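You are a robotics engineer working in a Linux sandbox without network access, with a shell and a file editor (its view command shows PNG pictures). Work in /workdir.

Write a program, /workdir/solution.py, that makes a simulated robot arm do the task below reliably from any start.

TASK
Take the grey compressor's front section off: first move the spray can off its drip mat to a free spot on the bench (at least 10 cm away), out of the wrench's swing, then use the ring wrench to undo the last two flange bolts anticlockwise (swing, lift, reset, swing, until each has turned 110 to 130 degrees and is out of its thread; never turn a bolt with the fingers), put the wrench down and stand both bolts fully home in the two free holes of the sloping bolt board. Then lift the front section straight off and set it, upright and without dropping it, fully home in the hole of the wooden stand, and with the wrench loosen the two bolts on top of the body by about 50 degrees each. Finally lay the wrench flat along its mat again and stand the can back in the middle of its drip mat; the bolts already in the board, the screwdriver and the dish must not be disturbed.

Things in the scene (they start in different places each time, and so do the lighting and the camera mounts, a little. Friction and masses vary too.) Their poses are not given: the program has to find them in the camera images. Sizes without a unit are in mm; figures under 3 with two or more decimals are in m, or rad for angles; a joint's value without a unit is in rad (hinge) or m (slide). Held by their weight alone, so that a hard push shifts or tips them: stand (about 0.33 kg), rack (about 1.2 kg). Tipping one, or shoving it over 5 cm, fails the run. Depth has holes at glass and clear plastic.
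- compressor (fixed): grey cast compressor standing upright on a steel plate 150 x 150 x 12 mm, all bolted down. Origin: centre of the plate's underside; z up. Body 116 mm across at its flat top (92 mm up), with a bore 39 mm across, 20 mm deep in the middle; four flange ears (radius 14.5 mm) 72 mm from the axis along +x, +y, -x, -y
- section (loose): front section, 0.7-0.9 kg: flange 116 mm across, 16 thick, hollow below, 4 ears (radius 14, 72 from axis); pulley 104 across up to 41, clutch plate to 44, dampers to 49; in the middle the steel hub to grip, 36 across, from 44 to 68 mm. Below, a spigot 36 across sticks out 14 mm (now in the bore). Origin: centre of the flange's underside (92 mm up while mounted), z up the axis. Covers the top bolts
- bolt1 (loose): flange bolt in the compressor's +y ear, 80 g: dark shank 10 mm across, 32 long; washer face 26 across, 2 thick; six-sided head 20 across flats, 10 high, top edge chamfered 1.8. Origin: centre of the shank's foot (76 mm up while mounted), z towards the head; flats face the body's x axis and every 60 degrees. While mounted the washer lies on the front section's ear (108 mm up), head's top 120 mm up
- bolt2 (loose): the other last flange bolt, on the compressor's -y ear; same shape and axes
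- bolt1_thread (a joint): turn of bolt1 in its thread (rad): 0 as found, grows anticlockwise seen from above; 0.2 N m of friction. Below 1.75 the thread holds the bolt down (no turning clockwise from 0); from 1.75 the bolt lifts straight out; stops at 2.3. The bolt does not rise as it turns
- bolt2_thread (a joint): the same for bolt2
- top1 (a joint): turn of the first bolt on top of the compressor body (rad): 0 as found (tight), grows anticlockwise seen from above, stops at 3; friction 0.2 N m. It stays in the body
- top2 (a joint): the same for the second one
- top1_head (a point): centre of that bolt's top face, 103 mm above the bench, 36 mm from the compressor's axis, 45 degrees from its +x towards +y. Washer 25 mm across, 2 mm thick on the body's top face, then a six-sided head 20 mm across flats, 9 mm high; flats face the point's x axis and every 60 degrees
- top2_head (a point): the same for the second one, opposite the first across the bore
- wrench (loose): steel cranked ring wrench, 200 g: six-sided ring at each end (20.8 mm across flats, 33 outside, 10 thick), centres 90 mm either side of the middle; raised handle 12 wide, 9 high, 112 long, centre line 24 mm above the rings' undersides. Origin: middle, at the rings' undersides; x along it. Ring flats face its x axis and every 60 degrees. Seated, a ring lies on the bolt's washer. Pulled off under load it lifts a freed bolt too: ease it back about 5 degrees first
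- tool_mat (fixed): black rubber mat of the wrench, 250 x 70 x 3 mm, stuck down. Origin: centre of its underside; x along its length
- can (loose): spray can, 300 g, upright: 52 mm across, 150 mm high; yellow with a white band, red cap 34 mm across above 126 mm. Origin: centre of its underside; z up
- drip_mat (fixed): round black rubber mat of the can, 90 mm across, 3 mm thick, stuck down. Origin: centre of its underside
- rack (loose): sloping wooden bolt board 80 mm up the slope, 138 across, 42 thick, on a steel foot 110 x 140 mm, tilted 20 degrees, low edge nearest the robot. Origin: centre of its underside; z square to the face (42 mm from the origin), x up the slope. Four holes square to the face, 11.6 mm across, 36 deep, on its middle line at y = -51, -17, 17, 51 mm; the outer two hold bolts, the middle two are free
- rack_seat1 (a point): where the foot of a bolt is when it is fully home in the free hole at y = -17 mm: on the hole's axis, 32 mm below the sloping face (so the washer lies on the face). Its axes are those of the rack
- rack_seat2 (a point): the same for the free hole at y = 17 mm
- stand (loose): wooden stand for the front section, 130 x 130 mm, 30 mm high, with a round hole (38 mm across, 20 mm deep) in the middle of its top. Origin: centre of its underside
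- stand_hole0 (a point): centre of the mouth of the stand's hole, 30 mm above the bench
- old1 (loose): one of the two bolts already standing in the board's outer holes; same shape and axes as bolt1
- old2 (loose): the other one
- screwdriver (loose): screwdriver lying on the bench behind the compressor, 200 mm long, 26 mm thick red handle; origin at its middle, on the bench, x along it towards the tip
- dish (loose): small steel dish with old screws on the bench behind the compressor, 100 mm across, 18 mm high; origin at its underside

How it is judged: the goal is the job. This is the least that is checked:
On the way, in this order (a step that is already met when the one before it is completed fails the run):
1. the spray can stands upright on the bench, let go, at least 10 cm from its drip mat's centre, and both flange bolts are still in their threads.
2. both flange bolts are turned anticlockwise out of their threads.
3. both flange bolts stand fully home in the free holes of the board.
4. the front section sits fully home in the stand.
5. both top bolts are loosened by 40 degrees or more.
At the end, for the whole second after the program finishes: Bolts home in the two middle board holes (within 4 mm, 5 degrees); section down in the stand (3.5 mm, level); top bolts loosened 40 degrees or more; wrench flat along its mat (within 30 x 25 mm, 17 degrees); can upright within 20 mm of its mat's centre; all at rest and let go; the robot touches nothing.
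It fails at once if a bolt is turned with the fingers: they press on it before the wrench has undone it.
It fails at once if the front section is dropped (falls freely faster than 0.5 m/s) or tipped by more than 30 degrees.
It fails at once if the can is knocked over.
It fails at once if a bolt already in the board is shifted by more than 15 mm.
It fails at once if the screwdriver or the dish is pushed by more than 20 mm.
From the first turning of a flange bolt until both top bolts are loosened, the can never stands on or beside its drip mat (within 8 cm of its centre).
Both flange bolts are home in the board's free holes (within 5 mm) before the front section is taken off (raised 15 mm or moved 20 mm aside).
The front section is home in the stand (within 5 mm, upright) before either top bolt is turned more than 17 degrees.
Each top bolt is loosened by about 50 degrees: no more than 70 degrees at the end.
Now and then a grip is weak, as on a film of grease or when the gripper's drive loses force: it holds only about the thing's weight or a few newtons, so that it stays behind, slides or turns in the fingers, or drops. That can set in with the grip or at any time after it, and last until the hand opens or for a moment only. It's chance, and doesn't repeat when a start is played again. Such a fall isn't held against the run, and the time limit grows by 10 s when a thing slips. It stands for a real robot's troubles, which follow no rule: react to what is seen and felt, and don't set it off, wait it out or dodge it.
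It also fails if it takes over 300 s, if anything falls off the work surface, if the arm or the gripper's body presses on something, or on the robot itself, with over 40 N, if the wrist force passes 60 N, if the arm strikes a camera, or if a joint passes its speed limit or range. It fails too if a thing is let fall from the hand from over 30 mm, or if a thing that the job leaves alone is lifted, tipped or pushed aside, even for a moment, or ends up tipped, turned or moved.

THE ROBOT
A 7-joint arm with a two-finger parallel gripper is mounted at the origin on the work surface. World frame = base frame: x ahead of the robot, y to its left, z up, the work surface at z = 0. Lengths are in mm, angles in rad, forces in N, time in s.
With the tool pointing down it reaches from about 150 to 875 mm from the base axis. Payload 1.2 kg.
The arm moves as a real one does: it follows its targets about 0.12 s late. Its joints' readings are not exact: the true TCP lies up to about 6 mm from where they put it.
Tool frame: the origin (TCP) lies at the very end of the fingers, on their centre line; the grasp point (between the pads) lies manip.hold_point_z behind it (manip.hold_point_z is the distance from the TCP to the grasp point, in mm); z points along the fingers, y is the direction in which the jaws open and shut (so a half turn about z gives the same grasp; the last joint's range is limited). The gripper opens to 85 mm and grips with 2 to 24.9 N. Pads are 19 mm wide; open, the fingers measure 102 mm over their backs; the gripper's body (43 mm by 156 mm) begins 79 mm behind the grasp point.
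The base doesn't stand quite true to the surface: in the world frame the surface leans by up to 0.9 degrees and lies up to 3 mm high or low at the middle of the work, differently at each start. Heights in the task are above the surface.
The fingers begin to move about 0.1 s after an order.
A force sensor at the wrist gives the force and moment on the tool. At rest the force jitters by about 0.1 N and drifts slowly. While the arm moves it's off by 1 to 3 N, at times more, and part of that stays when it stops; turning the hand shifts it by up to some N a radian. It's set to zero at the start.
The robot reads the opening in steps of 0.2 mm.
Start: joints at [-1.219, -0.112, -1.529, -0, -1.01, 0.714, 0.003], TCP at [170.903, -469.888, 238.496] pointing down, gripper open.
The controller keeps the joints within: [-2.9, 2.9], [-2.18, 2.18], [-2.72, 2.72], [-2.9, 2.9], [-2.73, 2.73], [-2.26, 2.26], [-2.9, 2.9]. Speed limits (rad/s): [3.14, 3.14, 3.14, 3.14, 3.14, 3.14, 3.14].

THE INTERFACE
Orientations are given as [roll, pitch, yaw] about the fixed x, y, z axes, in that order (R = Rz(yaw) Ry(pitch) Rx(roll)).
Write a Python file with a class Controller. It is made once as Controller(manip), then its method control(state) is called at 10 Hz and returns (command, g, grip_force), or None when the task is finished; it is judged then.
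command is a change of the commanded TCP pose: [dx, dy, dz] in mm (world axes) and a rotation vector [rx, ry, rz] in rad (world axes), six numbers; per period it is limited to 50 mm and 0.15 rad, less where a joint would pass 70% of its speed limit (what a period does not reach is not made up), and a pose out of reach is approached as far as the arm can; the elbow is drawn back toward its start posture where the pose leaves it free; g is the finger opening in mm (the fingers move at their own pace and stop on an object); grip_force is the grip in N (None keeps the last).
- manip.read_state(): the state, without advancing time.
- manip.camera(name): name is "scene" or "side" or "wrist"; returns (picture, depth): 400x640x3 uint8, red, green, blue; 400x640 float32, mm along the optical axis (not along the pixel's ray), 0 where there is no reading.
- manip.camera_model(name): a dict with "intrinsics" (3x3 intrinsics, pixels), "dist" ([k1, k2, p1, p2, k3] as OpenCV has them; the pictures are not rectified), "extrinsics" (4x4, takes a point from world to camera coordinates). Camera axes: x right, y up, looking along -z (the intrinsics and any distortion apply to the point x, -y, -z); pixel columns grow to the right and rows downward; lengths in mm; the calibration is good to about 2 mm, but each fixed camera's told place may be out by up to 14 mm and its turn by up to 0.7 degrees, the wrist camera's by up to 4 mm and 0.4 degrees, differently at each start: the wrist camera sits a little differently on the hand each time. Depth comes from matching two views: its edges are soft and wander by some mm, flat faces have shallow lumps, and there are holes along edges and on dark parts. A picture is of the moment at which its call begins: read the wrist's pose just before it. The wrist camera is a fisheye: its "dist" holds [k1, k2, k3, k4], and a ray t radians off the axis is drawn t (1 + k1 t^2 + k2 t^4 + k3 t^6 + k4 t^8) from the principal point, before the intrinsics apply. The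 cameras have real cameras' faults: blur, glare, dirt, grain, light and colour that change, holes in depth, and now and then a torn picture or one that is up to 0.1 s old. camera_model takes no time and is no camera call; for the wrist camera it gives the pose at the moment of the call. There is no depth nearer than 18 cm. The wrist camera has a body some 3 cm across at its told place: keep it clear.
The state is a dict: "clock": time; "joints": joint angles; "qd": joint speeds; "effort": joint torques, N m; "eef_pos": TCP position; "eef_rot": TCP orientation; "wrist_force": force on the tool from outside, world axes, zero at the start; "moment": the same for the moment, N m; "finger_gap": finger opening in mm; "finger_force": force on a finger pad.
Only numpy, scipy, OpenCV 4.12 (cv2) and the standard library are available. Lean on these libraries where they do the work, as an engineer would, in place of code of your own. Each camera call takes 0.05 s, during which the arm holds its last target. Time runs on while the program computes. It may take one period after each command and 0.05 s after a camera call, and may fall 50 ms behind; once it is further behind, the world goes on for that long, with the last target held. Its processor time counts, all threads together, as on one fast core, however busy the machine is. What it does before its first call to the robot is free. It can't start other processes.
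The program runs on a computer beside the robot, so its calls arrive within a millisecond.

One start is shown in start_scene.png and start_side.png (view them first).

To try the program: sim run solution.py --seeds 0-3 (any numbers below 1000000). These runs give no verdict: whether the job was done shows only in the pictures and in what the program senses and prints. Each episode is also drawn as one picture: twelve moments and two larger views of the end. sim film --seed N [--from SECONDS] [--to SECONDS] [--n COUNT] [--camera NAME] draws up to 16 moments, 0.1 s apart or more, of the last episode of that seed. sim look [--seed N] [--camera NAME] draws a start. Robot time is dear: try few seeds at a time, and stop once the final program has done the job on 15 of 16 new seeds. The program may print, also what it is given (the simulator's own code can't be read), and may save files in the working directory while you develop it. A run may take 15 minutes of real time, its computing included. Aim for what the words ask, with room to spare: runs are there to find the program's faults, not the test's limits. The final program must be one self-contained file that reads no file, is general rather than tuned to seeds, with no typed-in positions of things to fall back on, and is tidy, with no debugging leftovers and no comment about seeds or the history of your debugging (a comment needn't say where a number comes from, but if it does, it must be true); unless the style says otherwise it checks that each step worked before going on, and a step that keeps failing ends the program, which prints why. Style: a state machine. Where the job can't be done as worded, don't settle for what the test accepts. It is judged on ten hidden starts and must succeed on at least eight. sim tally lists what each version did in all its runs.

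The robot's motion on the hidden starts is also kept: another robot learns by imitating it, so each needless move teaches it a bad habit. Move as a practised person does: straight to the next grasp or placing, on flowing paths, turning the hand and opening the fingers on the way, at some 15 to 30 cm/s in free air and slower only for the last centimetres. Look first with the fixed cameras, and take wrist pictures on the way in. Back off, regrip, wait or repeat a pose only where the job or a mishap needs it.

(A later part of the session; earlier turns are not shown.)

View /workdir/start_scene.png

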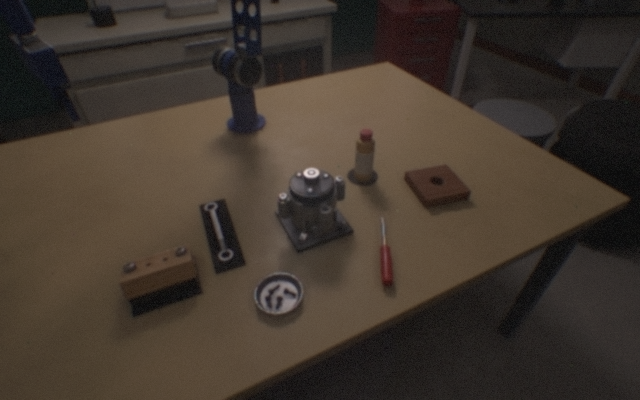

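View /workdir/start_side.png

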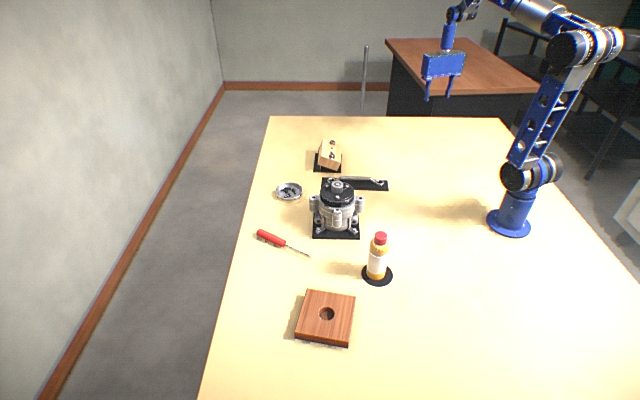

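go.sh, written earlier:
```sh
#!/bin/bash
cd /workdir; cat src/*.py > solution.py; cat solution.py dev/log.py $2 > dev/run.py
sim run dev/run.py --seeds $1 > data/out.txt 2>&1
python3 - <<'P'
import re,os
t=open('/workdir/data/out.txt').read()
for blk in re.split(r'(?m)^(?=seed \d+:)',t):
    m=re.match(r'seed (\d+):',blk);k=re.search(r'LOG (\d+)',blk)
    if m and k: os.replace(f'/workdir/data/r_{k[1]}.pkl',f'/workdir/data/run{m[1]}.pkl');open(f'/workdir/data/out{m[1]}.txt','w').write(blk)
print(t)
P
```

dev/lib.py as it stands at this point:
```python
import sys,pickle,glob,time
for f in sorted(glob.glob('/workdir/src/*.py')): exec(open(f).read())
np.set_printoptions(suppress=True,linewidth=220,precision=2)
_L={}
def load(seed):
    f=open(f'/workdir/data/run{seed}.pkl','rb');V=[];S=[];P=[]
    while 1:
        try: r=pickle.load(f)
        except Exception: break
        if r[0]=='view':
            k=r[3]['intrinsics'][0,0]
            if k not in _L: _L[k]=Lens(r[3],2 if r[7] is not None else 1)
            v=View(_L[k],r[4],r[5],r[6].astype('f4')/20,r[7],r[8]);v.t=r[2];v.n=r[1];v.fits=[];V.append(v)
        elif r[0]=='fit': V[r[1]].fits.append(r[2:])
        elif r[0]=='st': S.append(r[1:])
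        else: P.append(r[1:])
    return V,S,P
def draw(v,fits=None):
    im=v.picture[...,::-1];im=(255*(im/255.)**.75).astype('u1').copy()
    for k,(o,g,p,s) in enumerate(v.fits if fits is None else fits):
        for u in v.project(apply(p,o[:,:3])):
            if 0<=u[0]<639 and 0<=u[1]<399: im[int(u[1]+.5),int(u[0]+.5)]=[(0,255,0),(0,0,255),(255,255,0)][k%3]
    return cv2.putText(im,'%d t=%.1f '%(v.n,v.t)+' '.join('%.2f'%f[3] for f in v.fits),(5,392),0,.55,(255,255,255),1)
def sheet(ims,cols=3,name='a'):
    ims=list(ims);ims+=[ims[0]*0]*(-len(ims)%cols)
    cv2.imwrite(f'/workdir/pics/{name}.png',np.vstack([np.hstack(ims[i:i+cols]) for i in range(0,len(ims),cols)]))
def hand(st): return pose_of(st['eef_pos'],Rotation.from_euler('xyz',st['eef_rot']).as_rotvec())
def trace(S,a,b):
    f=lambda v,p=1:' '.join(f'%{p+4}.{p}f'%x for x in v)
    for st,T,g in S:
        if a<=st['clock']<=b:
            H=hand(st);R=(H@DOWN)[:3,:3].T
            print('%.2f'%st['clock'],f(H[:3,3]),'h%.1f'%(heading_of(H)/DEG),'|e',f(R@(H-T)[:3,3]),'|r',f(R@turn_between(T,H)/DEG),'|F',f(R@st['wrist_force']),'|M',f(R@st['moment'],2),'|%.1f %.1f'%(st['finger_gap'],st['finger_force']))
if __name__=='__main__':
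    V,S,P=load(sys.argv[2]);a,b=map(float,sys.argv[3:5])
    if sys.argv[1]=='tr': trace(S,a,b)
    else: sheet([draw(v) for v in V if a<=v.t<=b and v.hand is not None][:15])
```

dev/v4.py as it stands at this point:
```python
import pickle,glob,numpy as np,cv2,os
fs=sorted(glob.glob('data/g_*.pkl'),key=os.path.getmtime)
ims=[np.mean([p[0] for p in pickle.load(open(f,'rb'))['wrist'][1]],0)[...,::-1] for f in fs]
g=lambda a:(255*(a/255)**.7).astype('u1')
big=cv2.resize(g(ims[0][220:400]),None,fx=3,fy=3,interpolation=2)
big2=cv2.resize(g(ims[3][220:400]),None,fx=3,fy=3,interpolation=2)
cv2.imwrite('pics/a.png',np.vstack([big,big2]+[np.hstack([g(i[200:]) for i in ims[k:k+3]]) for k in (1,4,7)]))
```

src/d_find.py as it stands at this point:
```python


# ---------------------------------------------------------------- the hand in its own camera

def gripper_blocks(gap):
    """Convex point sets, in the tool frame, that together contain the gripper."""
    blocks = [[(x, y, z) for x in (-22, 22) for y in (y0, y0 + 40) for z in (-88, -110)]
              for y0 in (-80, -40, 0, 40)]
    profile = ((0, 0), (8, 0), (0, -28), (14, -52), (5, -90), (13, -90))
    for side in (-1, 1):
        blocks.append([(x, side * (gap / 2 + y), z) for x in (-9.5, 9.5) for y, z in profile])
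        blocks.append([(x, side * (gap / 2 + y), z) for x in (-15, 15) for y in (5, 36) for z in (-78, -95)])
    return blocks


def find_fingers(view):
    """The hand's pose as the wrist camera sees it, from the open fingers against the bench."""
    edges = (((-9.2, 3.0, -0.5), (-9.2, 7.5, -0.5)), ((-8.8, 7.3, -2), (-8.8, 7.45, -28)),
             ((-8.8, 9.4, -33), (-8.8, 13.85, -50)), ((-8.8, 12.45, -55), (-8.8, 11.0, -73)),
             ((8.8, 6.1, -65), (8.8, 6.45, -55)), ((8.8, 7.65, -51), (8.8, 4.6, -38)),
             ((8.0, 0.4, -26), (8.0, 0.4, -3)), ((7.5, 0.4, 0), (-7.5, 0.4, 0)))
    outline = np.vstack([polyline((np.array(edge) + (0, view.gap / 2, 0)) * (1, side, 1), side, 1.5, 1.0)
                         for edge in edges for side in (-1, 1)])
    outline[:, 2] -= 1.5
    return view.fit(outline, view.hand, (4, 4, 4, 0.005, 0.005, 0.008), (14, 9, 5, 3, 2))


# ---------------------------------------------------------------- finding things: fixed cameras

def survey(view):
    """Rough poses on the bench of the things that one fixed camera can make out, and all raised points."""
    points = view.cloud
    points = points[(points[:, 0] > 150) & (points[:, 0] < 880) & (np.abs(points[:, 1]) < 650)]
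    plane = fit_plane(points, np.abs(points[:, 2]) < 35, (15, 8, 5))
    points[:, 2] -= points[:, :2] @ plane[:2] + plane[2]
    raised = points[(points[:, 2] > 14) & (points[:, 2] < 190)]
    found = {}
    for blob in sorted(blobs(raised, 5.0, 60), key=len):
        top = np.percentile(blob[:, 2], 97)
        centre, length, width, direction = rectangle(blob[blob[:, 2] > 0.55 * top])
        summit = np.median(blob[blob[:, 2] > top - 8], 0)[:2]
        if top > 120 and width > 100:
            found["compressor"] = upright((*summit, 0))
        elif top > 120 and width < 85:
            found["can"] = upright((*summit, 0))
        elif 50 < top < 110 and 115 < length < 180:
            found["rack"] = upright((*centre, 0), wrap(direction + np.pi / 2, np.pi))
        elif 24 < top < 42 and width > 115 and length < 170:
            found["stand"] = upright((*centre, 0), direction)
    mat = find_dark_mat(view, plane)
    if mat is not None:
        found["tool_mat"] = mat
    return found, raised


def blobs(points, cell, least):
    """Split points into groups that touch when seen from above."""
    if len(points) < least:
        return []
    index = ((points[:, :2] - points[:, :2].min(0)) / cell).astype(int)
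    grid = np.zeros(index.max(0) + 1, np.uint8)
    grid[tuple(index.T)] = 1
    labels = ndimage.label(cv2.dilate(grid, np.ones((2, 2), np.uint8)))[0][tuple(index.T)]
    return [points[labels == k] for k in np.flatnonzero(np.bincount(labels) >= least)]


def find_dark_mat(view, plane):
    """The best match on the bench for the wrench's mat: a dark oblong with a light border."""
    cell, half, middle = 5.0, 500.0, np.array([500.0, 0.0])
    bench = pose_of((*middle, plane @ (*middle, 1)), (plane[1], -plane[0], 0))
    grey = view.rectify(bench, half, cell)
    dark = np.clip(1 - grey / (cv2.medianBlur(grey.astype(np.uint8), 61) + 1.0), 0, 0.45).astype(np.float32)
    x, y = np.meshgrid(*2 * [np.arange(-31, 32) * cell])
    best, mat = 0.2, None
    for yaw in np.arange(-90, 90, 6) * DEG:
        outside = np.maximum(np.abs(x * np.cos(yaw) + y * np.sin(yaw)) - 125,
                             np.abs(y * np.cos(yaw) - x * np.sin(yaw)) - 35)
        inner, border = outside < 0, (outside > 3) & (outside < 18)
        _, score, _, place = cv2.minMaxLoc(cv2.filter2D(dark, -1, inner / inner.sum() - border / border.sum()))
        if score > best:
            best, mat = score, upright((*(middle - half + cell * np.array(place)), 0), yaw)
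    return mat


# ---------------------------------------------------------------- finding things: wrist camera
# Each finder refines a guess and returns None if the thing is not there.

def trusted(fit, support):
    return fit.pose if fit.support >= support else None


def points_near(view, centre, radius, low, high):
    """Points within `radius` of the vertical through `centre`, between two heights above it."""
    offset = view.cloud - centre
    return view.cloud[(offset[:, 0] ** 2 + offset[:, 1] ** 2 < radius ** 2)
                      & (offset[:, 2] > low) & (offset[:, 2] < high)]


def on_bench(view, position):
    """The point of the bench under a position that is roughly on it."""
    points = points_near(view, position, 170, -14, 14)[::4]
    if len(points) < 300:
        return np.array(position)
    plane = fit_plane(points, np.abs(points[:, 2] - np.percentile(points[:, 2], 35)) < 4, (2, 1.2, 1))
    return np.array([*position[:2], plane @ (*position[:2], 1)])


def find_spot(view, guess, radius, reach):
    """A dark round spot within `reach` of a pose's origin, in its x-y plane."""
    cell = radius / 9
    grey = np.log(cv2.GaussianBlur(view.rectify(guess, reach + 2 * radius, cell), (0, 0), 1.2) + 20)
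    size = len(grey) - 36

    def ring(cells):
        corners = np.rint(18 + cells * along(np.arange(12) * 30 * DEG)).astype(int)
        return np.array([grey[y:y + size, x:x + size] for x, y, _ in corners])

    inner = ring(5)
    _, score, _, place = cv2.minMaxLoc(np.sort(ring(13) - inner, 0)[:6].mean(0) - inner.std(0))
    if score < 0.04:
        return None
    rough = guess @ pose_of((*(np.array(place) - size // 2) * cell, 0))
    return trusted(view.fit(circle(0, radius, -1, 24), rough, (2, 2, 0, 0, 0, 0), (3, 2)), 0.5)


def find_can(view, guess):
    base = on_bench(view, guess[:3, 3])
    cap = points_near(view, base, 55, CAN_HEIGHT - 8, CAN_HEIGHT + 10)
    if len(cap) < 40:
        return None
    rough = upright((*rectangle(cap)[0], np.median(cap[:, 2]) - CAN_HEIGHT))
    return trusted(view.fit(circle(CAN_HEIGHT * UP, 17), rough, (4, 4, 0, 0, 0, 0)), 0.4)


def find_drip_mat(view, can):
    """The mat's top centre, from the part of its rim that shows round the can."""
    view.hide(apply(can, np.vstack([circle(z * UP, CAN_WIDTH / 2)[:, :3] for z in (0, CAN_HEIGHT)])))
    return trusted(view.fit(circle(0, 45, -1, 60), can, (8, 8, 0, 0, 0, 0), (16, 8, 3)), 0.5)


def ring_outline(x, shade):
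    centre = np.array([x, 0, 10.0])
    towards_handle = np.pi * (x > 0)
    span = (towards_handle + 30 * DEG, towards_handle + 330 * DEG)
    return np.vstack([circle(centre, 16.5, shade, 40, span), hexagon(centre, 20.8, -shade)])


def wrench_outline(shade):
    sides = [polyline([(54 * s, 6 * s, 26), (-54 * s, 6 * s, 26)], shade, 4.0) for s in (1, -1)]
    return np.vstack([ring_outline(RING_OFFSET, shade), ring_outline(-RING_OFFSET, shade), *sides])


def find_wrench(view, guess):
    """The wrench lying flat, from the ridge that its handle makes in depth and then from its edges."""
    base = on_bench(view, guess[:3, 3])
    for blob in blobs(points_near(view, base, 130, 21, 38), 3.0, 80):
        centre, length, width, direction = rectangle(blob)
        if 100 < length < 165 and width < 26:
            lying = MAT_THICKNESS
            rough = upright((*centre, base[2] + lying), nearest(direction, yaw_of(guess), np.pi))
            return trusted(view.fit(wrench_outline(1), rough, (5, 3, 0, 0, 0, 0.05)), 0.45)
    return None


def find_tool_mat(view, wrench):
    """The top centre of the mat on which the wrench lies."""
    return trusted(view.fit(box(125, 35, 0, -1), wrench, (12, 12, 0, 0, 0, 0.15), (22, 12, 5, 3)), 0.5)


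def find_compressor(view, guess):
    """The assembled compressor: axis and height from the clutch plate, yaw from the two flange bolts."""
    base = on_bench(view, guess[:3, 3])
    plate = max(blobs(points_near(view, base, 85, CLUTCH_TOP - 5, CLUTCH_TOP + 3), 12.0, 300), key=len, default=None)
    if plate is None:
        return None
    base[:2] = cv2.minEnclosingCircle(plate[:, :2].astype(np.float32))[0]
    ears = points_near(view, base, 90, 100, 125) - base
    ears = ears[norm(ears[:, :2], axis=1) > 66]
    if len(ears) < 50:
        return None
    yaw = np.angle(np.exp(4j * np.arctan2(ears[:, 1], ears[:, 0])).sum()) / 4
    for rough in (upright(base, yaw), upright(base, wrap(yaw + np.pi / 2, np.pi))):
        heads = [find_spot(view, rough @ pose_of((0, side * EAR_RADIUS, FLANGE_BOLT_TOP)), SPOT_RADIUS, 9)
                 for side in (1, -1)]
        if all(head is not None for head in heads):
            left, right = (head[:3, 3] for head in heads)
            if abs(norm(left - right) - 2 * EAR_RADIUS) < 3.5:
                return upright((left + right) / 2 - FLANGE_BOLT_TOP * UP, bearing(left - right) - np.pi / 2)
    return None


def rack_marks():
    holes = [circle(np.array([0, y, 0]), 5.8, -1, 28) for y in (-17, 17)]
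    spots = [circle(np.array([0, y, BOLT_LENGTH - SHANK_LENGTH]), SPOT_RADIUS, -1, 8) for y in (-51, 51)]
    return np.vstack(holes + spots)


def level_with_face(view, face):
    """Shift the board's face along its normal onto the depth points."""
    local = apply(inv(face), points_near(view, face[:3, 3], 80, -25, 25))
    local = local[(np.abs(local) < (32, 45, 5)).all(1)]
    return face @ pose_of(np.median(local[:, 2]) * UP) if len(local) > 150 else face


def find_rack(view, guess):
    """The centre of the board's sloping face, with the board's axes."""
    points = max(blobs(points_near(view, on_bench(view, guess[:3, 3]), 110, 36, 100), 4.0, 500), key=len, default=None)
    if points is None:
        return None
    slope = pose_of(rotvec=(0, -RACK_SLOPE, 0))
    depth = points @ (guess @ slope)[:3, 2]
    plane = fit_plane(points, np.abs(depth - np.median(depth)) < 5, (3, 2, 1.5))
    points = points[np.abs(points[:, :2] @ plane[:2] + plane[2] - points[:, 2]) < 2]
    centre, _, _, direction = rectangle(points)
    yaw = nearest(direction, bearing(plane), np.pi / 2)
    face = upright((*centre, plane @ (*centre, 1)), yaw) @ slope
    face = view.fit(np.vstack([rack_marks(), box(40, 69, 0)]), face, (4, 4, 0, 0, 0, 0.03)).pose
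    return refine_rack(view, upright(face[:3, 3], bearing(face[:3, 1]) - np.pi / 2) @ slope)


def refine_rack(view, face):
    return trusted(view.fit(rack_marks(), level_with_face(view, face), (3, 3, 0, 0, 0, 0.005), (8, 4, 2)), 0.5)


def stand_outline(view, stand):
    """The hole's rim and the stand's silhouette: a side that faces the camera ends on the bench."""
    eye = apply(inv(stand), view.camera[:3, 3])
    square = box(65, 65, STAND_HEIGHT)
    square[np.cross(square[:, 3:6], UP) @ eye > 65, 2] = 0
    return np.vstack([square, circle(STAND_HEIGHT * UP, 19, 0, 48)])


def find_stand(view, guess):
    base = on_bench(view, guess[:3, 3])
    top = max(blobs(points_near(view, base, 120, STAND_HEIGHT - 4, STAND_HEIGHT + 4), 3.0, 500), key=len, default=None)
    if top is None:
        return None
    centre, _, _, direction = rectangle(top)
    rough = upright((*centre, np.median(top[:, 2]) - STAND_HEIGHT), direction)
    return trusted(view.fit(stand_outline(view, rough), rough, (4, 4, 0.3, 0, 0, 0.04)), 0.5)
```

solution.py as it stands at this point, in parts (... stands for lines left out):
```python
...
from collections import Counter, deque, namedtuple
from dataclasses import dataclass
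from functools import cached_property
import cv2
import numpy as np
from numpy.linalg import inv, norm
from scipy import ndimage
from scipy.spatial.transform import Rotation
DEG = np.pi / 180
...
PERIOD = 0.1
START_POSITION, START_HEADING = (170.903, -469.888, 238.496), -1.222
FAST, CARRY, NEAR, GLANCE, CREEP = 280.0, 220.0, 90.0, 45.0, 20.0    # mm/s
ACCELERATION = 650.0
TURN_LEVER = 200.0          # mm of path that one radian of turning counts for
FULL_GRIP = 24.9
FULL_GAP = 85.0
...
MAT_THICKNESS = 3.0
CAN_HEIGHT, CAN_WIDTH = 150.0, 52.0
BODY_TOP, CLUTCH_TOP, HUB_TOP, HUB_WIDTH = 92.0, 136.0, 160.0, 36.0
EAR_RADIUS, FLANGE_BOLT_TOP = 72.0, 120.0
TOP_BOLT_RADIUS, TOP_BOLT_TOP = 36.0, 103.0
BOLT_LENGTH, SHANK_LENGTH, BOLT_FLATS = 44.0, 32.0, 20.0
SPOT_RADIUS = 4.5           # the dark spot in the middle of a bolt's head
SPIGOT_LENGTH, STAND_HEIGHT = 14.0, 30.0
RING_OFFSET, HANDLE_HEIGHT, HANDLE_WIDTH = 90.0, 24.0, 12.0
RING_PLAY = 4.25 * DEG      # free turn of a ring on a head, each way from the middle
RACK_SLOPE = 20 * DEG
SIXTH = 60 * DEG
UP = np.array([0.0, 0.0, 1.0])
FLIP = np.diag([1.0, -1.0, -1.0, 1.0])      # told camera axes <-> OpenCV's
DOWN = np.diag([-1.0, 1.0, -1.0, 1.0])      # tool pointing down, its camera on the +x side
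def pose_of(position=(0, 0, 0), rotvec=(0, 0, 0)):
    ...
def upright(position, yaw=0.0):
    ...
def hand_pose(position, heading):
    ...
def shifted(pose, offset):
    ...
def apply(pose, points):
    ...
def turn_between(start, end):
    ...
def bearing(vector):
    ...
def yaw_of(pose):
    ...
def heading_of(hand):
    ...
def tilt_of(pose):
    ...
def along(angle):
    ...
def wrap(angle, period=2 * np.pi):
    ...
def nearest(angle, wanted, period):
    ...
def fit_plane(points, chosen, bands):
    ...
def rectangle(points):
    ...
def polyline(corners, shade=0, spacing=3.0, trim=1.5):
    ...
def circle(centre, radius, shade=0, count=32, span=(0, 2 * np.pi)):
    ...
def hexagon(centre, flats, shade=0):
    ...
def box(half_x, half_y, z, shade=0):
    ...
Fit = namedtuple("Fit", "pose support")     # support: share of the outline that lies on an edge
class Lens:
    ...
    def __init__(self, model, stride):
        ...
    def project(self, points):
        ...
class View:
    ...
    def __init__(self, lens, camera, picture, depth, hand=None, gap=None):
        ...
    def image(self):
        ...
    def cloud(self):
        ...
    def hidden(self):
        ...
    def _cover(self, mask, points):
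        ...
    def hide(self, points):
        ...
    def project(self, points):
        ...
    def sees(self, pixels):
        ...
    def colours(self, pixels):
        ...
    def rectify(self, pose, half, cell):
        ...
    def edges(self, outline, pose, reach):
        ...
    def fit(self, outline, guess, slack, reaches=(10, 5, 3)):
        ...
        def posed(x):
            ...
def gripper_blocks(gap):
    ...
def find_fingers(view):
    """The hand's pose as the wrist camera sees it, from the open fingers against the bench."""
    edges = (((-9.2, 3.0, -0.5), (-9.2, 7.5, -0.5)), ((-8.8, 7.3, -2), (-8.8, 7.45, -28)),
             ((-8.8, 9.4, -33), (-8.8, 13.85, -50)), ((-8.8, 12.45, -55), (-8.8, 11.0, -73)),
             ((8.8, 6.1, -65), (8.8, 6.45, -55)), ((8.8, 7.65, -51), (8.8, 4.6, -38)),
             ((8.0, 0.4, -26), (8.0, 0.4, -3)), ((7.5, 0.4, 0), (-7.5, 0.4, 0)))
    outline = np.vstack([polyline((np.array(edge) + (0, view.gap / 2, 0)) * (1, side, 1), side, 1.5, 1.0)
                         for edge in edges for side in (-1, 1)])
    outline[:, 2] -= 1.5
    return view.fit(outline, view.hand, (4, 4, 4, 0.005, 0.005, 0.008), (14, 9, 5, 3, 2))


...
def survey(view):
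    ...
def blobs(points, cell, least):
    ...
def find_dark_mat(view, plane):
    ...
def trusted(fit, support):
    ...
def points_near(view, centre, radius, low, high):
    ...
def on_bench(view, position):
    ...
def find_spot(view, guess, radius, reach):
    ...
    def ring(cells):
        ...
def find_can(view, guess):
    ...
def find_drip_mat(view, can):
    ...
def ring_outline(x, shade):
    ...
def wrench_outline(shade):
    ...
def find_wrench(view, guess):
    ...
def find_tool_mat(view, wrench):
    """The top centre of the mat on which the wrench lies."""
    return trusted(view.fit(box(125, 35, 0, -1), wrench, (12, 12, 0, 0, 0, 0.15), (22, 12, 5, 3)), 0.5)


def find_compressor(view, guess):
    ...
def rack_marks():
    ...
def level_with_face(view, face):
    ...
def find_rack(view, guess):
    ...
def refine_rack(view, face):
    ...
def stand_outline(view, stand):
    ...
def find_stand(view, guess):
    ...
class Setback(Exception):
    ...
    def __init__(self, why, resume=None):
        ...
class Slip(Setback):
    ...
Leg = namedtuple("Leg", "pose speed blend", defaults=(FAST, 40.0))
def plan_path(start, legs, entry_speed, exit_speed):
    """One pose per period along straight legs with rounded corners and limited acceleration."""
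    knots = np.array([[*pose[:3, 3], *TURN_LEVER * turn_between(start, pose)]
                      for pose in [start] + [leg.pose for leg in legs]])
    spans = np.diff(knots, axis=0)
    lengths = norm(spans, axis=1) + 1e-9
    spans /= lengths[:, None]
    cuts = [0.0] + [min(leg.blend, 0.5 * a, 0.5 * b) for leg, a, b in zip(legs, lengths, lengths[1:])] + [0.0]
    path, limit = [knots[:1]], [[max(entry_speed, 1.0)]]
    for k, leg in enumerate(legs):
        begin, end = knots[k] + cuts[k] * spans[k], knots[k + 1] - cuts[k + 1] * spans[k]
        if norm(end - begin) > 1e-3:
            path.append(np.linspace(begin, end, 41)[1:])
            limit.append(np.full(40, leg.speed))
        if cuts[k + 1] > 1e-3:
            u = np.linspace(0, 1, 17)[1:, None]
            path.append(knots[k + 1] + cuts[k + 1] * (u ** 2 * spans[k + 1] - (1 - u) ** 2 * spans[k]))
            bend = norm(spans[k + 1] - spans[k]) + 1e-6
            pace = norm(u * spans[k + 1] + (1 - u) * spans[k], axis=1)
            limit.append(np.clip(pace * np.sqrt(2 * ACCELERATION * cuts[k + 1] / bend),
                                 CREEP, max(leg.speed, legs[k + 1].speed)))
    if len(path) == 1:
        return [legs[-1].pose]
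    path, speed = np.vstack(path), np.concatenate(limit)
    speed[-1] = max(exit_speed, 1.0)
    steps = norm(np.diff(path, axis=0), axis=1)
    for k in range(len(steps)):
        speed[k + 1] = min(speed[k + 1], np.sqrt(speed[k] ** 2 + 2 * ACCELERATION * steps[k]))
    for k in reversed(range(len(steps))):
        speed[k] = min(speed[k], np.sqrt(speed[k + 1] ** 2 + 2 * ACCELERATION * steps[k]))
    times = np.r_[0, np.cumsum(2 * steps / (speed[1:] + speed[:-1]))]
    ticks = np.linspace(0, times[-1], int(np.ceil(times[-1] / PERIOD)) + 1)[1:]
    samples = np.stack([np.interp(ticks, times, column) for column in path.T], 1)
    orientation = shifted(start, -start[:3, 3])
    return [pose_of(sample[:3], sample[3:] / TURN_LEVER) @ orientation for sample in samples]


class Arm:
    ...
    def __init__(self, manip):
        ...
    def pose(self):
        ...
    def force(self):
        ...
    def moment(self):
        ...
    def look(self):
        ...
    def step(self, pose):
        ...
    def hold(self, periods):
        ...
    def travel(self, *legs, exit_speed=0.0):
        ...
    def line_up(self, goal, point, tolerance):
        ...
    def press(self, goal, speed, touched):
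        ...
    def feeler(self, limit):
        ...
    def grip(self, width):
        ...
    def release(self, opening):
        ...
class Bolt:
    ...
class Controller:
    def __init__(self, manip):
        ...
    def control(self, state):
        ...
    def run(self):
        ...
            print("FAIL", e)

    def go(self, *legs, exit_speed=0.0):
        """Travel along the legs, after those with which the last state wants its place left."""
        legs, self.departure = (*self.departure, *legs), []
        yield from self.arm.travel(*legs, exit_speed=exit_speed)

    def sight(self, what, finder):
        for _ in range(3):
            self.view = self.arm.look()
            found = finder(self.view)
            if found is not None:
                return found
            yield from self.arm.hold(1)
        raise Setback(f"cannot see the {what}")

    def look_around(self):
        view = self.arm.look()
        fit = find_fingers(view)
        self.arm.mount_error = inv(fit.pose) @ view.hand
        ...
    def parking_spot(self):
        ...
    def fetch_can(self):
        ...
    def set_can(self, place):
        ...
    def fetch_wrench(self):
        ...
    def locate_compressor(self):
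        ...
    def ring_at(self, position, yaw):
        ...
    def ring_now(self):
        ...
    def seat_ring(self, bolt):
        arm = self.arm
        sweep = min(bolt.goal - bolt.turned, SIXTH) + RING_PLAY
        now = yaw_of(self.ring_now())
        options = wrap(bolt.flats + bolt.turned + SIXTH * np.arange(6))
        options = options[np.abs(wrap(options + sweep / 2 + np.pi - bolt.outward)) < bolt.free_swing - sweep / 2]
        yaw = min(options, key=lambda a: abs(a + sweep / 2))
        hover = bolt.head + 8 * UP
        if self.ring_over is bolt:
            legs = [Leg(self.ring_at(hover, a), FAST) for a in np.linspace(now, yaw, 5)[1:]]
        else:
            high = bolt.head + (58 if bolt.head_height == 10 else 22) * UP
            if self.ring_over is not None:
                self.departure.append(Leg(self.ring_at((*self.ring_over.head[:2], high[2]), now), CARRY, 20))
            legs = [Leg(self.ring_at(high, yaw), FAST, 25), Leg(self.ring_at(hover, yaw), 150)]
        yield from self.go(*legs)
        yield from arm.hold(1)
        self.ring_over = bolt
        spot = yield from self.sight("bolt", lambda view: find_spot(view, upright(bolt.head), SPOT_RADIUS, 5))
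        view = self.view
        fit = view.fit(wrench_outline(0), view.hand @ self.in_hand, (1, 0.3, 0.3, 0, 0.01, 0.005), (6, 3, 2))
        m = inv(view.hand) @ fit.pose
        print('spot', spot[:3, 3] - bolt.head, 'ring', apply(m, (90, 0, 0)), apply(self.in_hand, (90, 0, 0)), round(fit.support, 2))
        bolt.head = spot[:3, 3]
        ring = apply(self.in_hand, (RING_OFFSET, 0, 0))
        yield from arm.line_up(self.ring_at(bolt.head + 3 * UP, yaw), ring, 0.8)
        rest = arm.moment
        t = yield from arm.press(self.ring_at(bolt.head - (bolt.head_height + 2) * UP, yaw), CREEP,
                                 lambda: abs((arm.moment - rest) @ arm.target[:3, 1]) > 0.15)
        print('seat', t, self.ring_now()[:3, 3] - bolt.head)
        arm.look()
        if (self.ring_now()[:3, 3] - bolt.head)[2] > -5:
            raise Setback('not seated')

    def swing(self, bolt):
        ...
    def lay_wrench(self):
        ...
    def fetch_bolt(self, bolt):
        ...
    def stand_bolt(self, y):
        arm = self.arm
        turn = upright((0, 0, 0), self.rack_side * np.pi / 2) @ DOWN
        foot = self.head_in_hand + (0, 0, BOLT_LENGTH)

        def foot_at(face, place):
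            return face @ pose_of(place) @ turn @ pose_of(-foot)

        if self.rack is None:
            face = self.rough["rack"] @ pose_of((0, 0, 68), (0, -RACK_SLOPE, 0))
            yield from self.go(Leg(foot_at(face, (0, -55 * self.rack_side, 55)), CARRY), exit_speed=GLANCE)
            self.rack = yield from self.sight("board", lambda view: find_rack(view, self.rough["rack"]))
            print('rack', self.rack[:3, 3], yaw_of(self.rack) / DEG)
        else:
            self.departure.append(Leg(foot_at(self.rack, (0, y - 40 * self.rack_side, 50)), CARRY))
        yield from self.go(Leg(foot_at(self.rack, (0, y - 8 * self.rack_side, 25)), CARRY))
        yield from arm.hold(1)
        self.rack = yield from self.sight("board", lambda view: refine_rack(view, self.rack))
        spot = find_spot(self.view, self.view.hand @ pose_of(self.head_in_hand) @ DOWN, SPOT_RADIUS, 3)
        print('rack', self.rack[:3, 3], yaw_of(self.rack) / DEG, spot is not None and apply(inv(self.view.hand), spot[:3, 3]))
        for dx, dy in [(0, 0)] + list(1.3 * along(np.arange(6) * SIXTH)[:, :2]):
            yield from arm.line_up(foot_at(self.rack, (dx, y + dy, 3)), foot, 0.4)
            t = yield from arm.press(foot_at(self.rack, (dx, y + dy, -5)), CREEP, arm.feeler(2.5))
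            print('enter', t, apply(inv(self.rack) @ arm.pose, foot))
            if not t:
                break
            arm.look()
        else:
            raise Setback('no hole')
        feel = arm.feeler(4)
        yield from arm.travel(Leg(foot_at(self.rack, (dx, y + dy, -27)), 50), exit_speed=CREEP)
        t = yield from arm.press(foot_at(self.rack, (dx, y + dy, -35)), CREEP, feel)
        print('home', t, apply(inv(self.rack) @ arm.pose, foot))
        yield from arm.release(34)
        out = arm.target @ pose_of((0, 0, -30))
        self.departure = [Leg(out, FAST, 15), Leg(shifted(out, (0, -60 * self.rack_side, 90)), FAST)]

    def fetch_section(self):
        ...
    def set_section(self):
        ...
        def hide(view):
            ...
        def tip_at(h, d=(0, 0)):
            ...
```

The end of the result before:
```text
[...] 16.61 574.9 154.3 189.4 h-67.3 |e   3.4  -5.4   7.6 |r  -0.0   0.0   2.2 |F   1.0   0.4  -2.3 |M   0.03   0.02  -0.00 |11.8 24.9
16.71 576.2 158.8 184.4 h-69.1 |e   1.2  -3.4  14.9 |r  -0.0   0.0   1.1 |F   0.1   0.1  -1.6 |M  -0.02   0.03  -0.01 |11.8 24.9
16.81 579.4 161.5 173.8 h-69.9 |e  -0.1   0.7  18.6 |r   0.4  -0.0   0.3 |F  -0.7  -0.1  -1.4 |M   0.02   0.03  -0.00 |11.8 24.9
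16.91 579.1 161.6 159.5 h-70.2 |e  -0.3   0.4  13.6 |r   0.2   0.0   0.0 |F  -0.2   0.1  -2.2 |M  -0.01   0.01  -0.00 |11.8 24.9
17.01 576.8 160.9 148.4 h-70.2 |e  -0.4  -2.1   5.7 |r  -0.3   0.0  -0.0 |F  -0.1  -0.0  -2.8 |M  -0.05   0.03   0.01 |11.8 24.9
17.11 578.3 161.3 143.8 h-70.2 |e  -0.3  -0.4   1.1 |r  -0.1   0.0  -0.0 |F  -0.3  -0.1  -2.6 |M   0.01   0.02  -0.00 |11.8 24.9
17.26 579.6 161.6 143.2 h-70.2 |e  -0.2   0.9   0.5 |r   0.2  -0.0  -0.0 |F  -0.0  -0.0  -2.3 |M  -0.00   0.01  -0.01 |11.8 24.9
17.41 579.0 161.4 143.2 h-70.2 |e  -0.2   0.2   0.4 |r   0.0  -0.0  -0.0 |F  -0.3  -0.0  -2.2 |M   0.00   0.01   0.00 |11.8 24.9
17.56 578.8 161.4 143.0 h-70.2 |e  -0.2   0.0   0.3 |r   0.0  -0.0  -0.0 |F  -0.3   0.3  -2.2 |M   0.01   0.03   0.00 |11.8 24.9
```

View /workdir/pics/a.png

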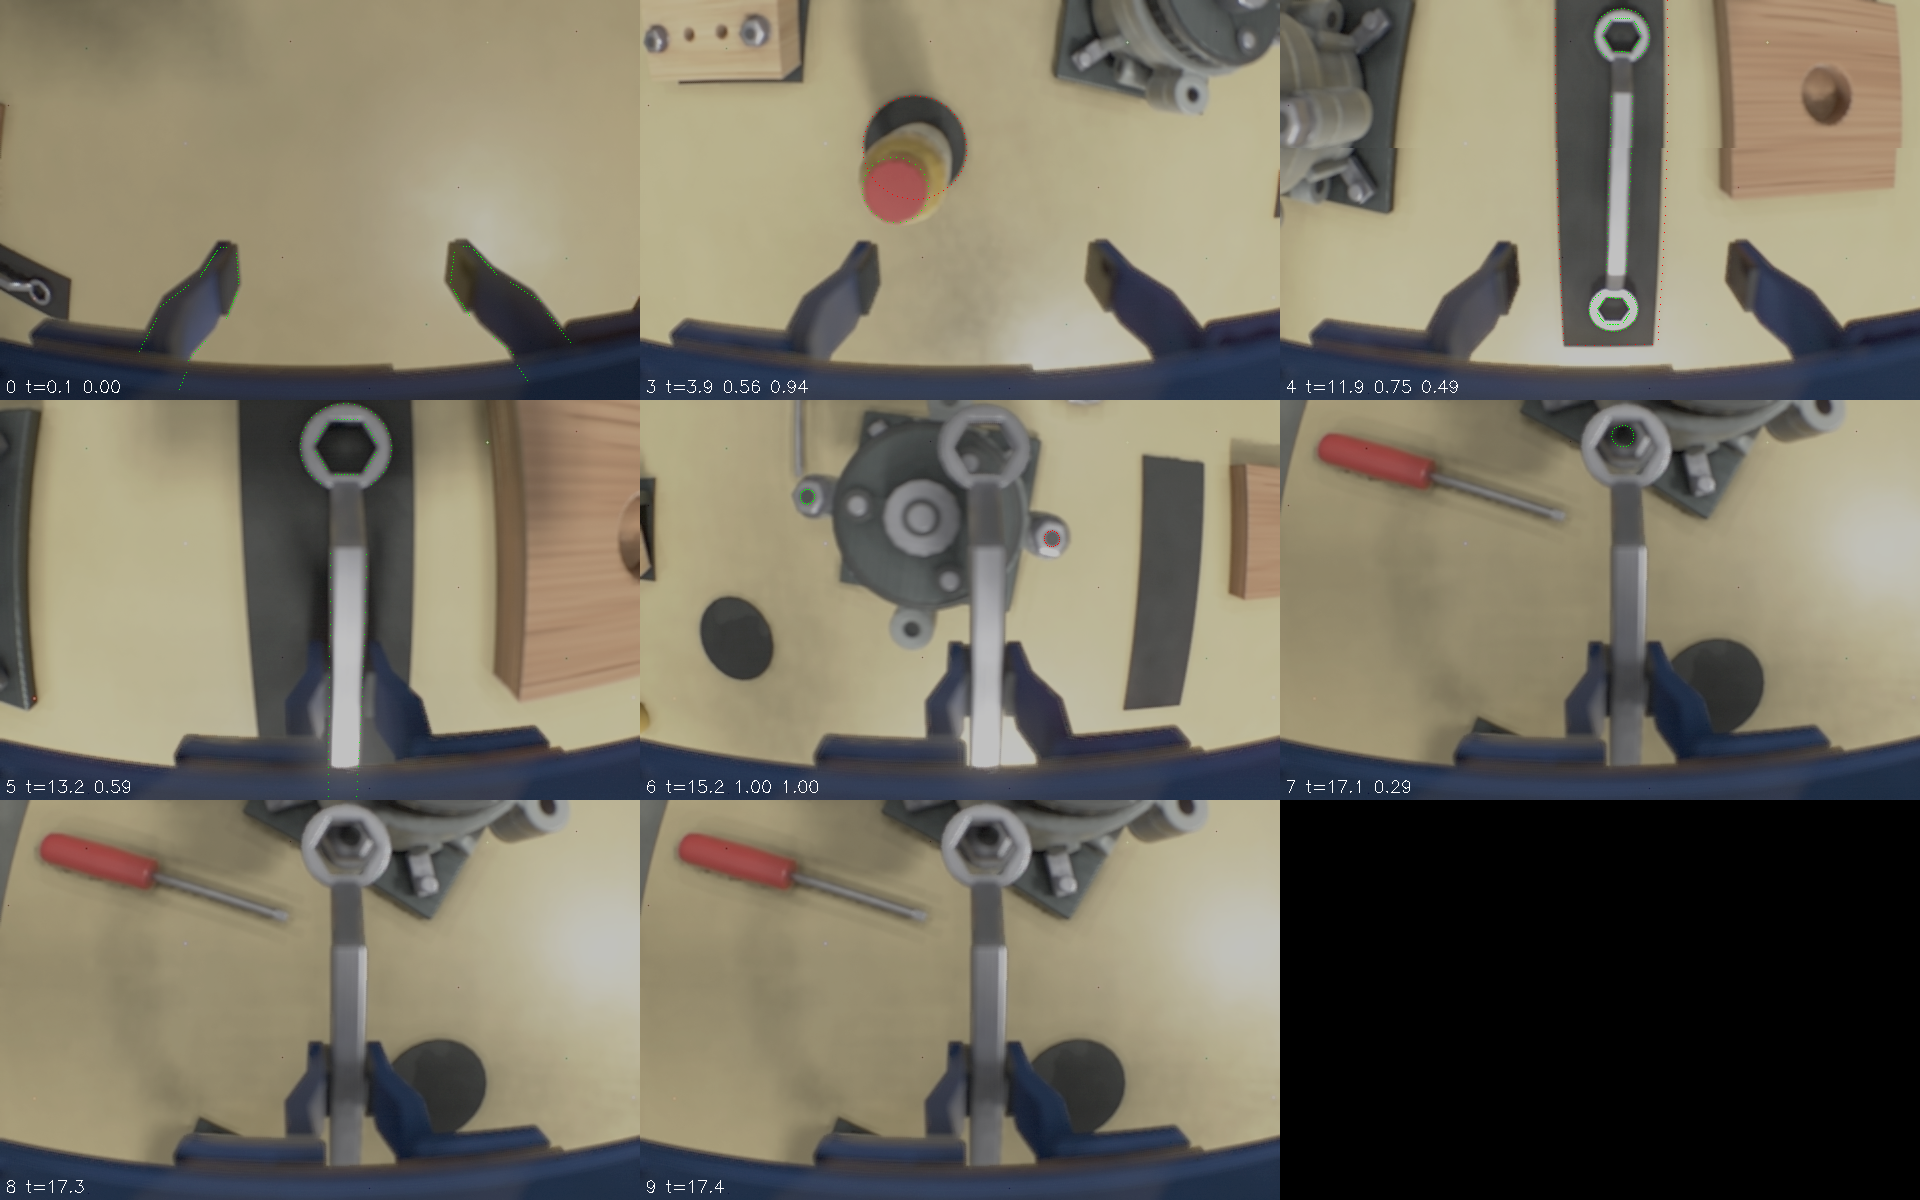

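```bash
cd /workdir; cat > dev/ed.py <<'E'
import glob
def rep(a,b,n=1):
    hits=[f for f in glob.glob('/workdir/src/*.py') if a in open(f).read()]
    assert len(hits)==1,(a,hits)
    s=open(hits[0]).read();assert n==0 or s.count(a)==n,(a,s.count(a));open(hits[0],'w').write(s.replace(a,b))
E
PYTHONPATH=dev python3 - <<'E'
from ed import rep
rep("    outline[:, 2] -= 1.5\n","    outline[:, 2] -= 1.5\n    view.hidden[:] = 0\n")
rep("((8.8, 6.1, -65), (8.8, 6.45, -55))","((8.8, 6.2, -62), (8.8, 6.45, -55))")
rep("(1, side, 1), side, 1.5","(1, side, 1), -side, 1.5")
rep("""    for k in range(len(steps)):
        speed[k + 1] = min(speed[k + 1], np.sqrt(speed[k] ** 2 + 2 * ACCELERATION * steps[k]))
    for k in reversed(range(len(steps))):
        speed[k] = min(speed[k], np.sqrt(speed[k + 1] ** 2 + 2 * ACCELERATION * steps[k]))
""","""
    def reachable(pace, distance):
        return np.sqrt(pace ** 2 + 2 * min(ACCELERATION, 120 + 6 * pace) * distance)

    for k in range(len(steps)):
        speed[k + 1] = min(speed[k + 1], reachable(speed[k], steps[k]))
    for k in reversed(range(len(steps))):
        speed[k] = min(speed[k], reachable(speed[k + 1], steps[k]))
""")
rep("""    def sight(self, what, finder):
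        for _ in range(3):
            self.view = self.arm.look()
            found = finder(self.view)
            if found is not None:
                return found
            yield from self.arm.hold(1)
""","""    def sight(self, what, finder, agreement=1.5):
        seen = []
        for _ in range(6):
            self.view = self.arm.look()
            found = finder(self.view)
            if found is None:
                yield from self.arm.hold(1)
            elif any(norm((found - earlier)[:3, 3]) < agreement for earlier in seen):
                print(what, len(seen), [(found - e)[:3, 3] for e in seen])
                return found
            else:
                seen.append(found)
""")
rep("""            legs = [Leg(self.ring_at(hover, a), FAST) for a in np.linspace(now, yaw, 5)[1:]]
""","""            yield from self.go(*(Leg(self.ring_at(hover, a), FAST) for a in np.linspace(now, yaw, 5)[1:]), exit_speed=CREEP)
""")
rep("""            legs = [Leg(self.ring_at(high, yaw), FAST, 25), Leg(self.ring_at(hover, yaw), 150)]
        yield from self.go(*legs)
        yield from arm.hold(1)
        self.ring_over = bolt
        spot = yield from self.sight("bolt", lambda view: find_spot(view, upright(bolt.head), SPOT_RADIUS, 5))
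        view = self.view
        fit = view.fit(wrench_outline(0), view.hand @ self.in_hand, (1, 0.3, 0.3, 0, 0.01, 0.005), (6, 3, 2))
        m = inv(view.hand) @ fit.pose
        print('spot', spot[:3, 3] - bolt.head, 'ring', apply(m, (90, 0, 0)), apply(self.in_hand, (90, 0, 0)), round(fit.support, 2))
        bolt.head = spot[:3, 3]
""","""            aside = 30 * along(yaw + np.pi / 2)
            aside *= np.sign(aside @ (self.ring_now()[:3, 3] - bolt.head))
            low = bolt.head + (30 if bolt.head_height == 10 else 16) * UP
            yield from self.go(Leg(self.ring_at(high + aside, yaw), FAST, 25), Leg(self.ring_at(low + aside, yaw), 150))
            self.ring_over = bolt
            spot = yield from self.sight("bolt", lambda view: find_spot(view, upright(bolt.head), SPOT_RADIUS, 6), 0.5)
            view = self.view
            fit = view.fit(wrench_outline(0), view.hand @ self.in_hand, (1, 0.3, 0.3, 0, 0.01, 0.005), (6, 3, 2))
            m = inv(view.hand) @ fit.pose
            print('spot', spot[:3, 3] - bolt.head, 'ring', apply(m, (90, 0, 0)), apply(self.in_hand, (90, 0, 0)), round(fit.support, 2))
            bolt.head = spot[:3, 3]
            yield from self.go(Leg(self.ring_at((*bolt.head[:2], low[2] - 3), yaw), 150, 12), Leg(self.ring_at(bolt.head + 6 * UP, yaw), NEAR), exit_speed=CREEP)
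""")
rep("refine_rack(view, self.rack))","refine_rack(view, self.rack), 0.5)")
rep("(22, 12, 5, 3)), 0.5)","(22, 12, 5, 3)), 0.3)")
E
cat > dev/t2.py <<'E'
from lib import *
import os
for f in sorted(glob.glob('data/g_*.pkl'),key=os.path.getmtime):
    d=pickle.load(open(f,'rb'));m,ims=d['wrist'];L=Lens(m,2)
    for im,dp in ims[:2]:
        v=View(L,inv(m['extrinsics'])@FLIP,im,dp,hand(d['st']),d['st']['finger_gap']);F=find_fingers(v);E=inv(F.pose)@v.hand
        c=apply(inv(v.hand),v.camera[:3,3]);print(E[:3,3],apply(E,c)-c,turn_between(np.eye(4),E)/DEG,'%.2f'%F.support,end=' | ')
    print()
E
python3 dev/t2.py
```

```text
[-1.43  0.73  1.53] [-1.76  0.78  1.67] [0.06 0.12 0.09] 0.64 | [-1.42  0.72  1.51] [-1.78  0.79  1.67] [0.07 0.13 0.09] 0.64 | 
[-0.53 -3.52  1.49] [-1.28 -3.25  1.84] [0.13 0.28 0.06] 0.51 | [-0.53 -3.53  1.48] [-1.28 -3.24  1.82] [0.14 0.28 0.06] 0.51 | 
[-1.6  -0.32  0.55] [-2.67  0.1   1.05] [ 0.05  0.42 -0.25] 0.51 | [-1.61 -0.32  0.54] [-2.67  0.08  1.03] [ 0.05  0.42 -0.24] 0.51 | 
[ 1.17 -0.45  2.14] [ 0.77 -0.37  2.32] [-0.    0.16 -0.08] 0.59 | [ 1.16 -0.43  2.12] [ 0.8  -0.39  2.28] [-0.02  0.14 -0.08] 0.59 | 
[ 1.75 -0.89 -2.31] [ 1.2  -0.79 -2.06] [0.15 0.19 0.25] 0.55 | [ 1.74 -0.89 -2.35] [ 1.23 -0.82 -2.12] [0.14 0.18 0.25] 0.56 | 
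[ 4.    0.01 -0.6 ] [ 2.8   0.31 -0.05] [ 0.04  0.47 -0.17] 0.51 | [ 3.99 -0.01 -0.64] [ 2.81  0.32 -0.1 ] [ 0.06  0.46 -0.16] 0.51 | 
[ 1.02 -1.75  1.88] [ 0.4  -2.23  2.12] [-0.09  0.22  0.22] 0.56 | [ 1.02 -1.75  1.88] [ 0.39 -2.24  2.12] [-0.09  0.22  0.22] 0.57 | 
[1.33 0.68 2.11] [-0.34  0.8   2.86] [0.05 0.63 0.02] 0.51 | [1.33 0.68 2.07] [-0.34  0.79  2.82] [0.05 0.64 0.02] 0.51 | 
[0.82 0.32 3.74] [0.26 0.8  4.03] [0.23 0.21 0.1 ] 0.52 | [0.86 0.33 3.76] [0.14 0.8  4.11] [0.22 0.26 0.11] 0.52 | 
[ 0.35 -2.16  1.65] [-1.06 -2.63  2.24] [-0.18  0.54 -0.01] 0.52 | [ 0.34 -2.16  1.63] [-1.05 -2.67  2.21] [-0.19  0.53  0.  ] 0.51 |
```

```bash
cd /workdir; PYTHONPATH=dev python3 - <<'E'
s=open('src/d_find.py').read()
a=s.index("    edges = (((-9.2");b=s.index("    outline = np.vstack([polyline((np.array(edge)")
s=s[:a]+"""    edges = (((-9.9, 3.0, -1.5), (-9.9, 7.5, -1.5)), ((-8.8, 8.05, -3.5), (-8.8, 8.2, -29.5)),
             ((-8.8, 10.3, -34.5), (-8.8, 14.7, -51.5)), ((-8.8, 13.0, -56.5), (-8.8, 11.55, -74.5)),
             ((8.8, 5.65, -63.5), (8.8, 5.9, -56.5)), ((8.8, 6.8, -52.5), (8.8, 3.7, -39.5)),
             ((8.0, -0.45, -27.5), (8.0, -0.45, -4.5)), ((7.5, -0.4, -1.5), (-7.5, -0.4, -1.5)))
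"""+s[b:]
s=s.replace("    outline[:, 2] -= 1.5\n","")
open('src/d_find.py','w').write(s)
E
python3 dev/t2.py; time dev/go.sh 4
```

```text
[-2.06  0.19  1.54] [-2.5   0.95  1.79] [0.46 0.14 0.37] 0.96 | [-2.06  0.19  1.53] [-2.51  0.94  1.77] [0.45 0.14 0.37] 0.96 | 
[-1.56 -3.64  0.88] [-1.62 -3.45  0.92] [0.18 0.01 0.24] 0.95 | [-1.57 -3.64  0.85] [-1.59 -3.46  0.87] [ 0.18 -0.01  0.25] 0.95 | 
[-2.75 -0.26 -0.36] [-2.8   0.08 -0.31] [ 0.06  0.03 -0.17] 0.93 | [-2.75 -0.25 -0.37] [-2.82  0.09 -0.32] [ 0.06  0.04 -0.17] 0.93 | 
[ 0.3  -0.9   2.12] [ 0.12 -0.33  2.24] [0.3  0.05 0.2 ] 0.97 | [ 0.3  -0.9   2.12] [ 0.14 -0.33  2.23] [0.3  0.05 0.2 ] 0.96 | 
[ 0.87 -0.85 -2.56] [ 0.98 -0.68 -2.6 ] [ 0.2  -0.06  0.32] 0.94 | [ 0.88 -0.84 -2.57] [ 0.97 -0.64 -2.6 ] [ 0.21 -0.06  0.31] 0.94 | 
[ 2.99 -0.1  -1.14] [ 2.68  0.39 -0.97] [ 0.17  0.12 -0.04] 0.93 | [ 2.99 -0.1  -1.15] [ 2.67  0.37 -0.97] [ 0.16  0.12 -0.04] 0.93 | 
[ 0.01 -2.03  1.49] [ 0.08 -2.24  1.45] [ 0.1  -0.05  0.41] 0.96 | [ 0.01 -2.03  1.5 ] [ 0.07 -2.23  1.46] [ 0.1  -0.05  0.41] 0.96 | 
[0.1  0.7  1.13] [-0.35  0.84  1.33] [0.09 0.17 0.09] 0.96 | [0.12 0.71 1.13] [-0.37  0.82  1.35] [0.09 0.18 0.09] 0.96 | 
[-0.16  0.31  3.48] [-0.12  0.71  3.49] [ 0.26 -0.03  0.24] 0.94 | [-0.12  0.3   3.39] [-0.22  0.79  3.47] [0.29 0.02 0.24] 0.95 | 
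[-0.73 -2.29  0.85] [-1.3  -2.73  1.06] [-0.09  0.2   0.17] 0.84 | [-0.72 -2.29  0.82] [-1.32 -2.8   1.05] [-0.11  0.21  0.19] 0.83 | 
seed 4: ran (49.67 s, 0.92 s of it while the program computed)
  peaks (forces smoothed over 0.04 s; joint_speed as a share of its limit): {'wrist_N': 42.0, 'joint_speed': 0.46}
  printed:
    LOG 249984
       0.2 mount [ 0.94 -0.86 -2.57] 0.9375
       0.2 {'can': (array([471., 196.]), 0), 'rack': (array([580., 378.]), -6), 'stand': (array([ 577., -355.]), 5), 'compressor': (array([593.,  -1.]), 0), 'tool_mat': (array([ 515., -215.]), 0)}
       0.2 {'can': (array([473., 202.]), 0), 'compressor': (array([591.,  -2.]), 0), 'rack': (array([590., 357.]), -5), 'tool_mat': (array([ 520., -225.]), 0)}
       4.6 can 2 [array([-0.2 , -0.19, -0.05]), array([-1.51, -2.71,  0.07])]
       4.6 can [470.81 206.9    7.32] [473.48 212.59   7.32]
       8.8 can down True [ 0.4  -0.04 -2.05]
      12.2 wrench 3 [array([ 0.9 , -0.41,  8.47]), array([ 0.51, -0.34,  6.33]), array([ 0.25, -0.  , -0.  ])]
      13.8 wrench [ 5.29  0.31 12.79] [-0.04  0.05 -0.07]
      13.8 wrench [ 5.79  0.24 12.72] [-0.04  0.05  0.33] 0.5882352941176471
      16.1 compressor 1 [array([-0.03, -0.05, -0.03])]
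      16.1 comp [594.89   5.3    4.14] -10.556596679664478
      18.0 bolt 1 [array([0.05, 0.01, 0.  ])]
      18.0 spot [-1.06 -0.26  0.  ] ring [-84.17  -0.59  14.07] [-84.21  -0.28  12.79] 0.89
      20.1 seat False [  0.14  -0.06 -11.1 ]
      22.0 swung 63.842521639093725
      25.8 seat False [ -0.12  -0.08 -11.7 ]
      27.7 swung 63.881927987900646
      30.1 bolt 1 [array([ 0.03, -0.04,  0.  ])]
      30.1 spot [ 0.12 -0.74  0.  ] ring [-84.69  -0.56  13.25] [-84.21  -0.28  12.79] 0.71
      32.8 seat False [  0.59   0.02 -11.04]
      34.7 swung 63.75513295662908
      38.2 seat True [  0.98  -0.32 -10.4 ]
      40.1 swung 63.94668990576096
      43.4 wrench down True [ 2.83  1.49 -0.14]
      46.4 bolt 1 [array([-0.15, -0.63,  0.  ])]
      46.4 bolt [0.93 0.4  0.  ]
      47.6 bolt 1 [array([ 0., -0.,  0.])]
      47.6 bolt held [ 0.38 -0.17 -8.27] [-0.02  0.12 -8.27] [ 0.54  0.96 -8.27] 20.097
      48.4 FAIL it slid out of the fingers
seed 4 drawn, picture: /workdir/pics/film_15_4.png
1 run


real	2m34.184s
user	0m0.105s
sys	0m0.134s
```

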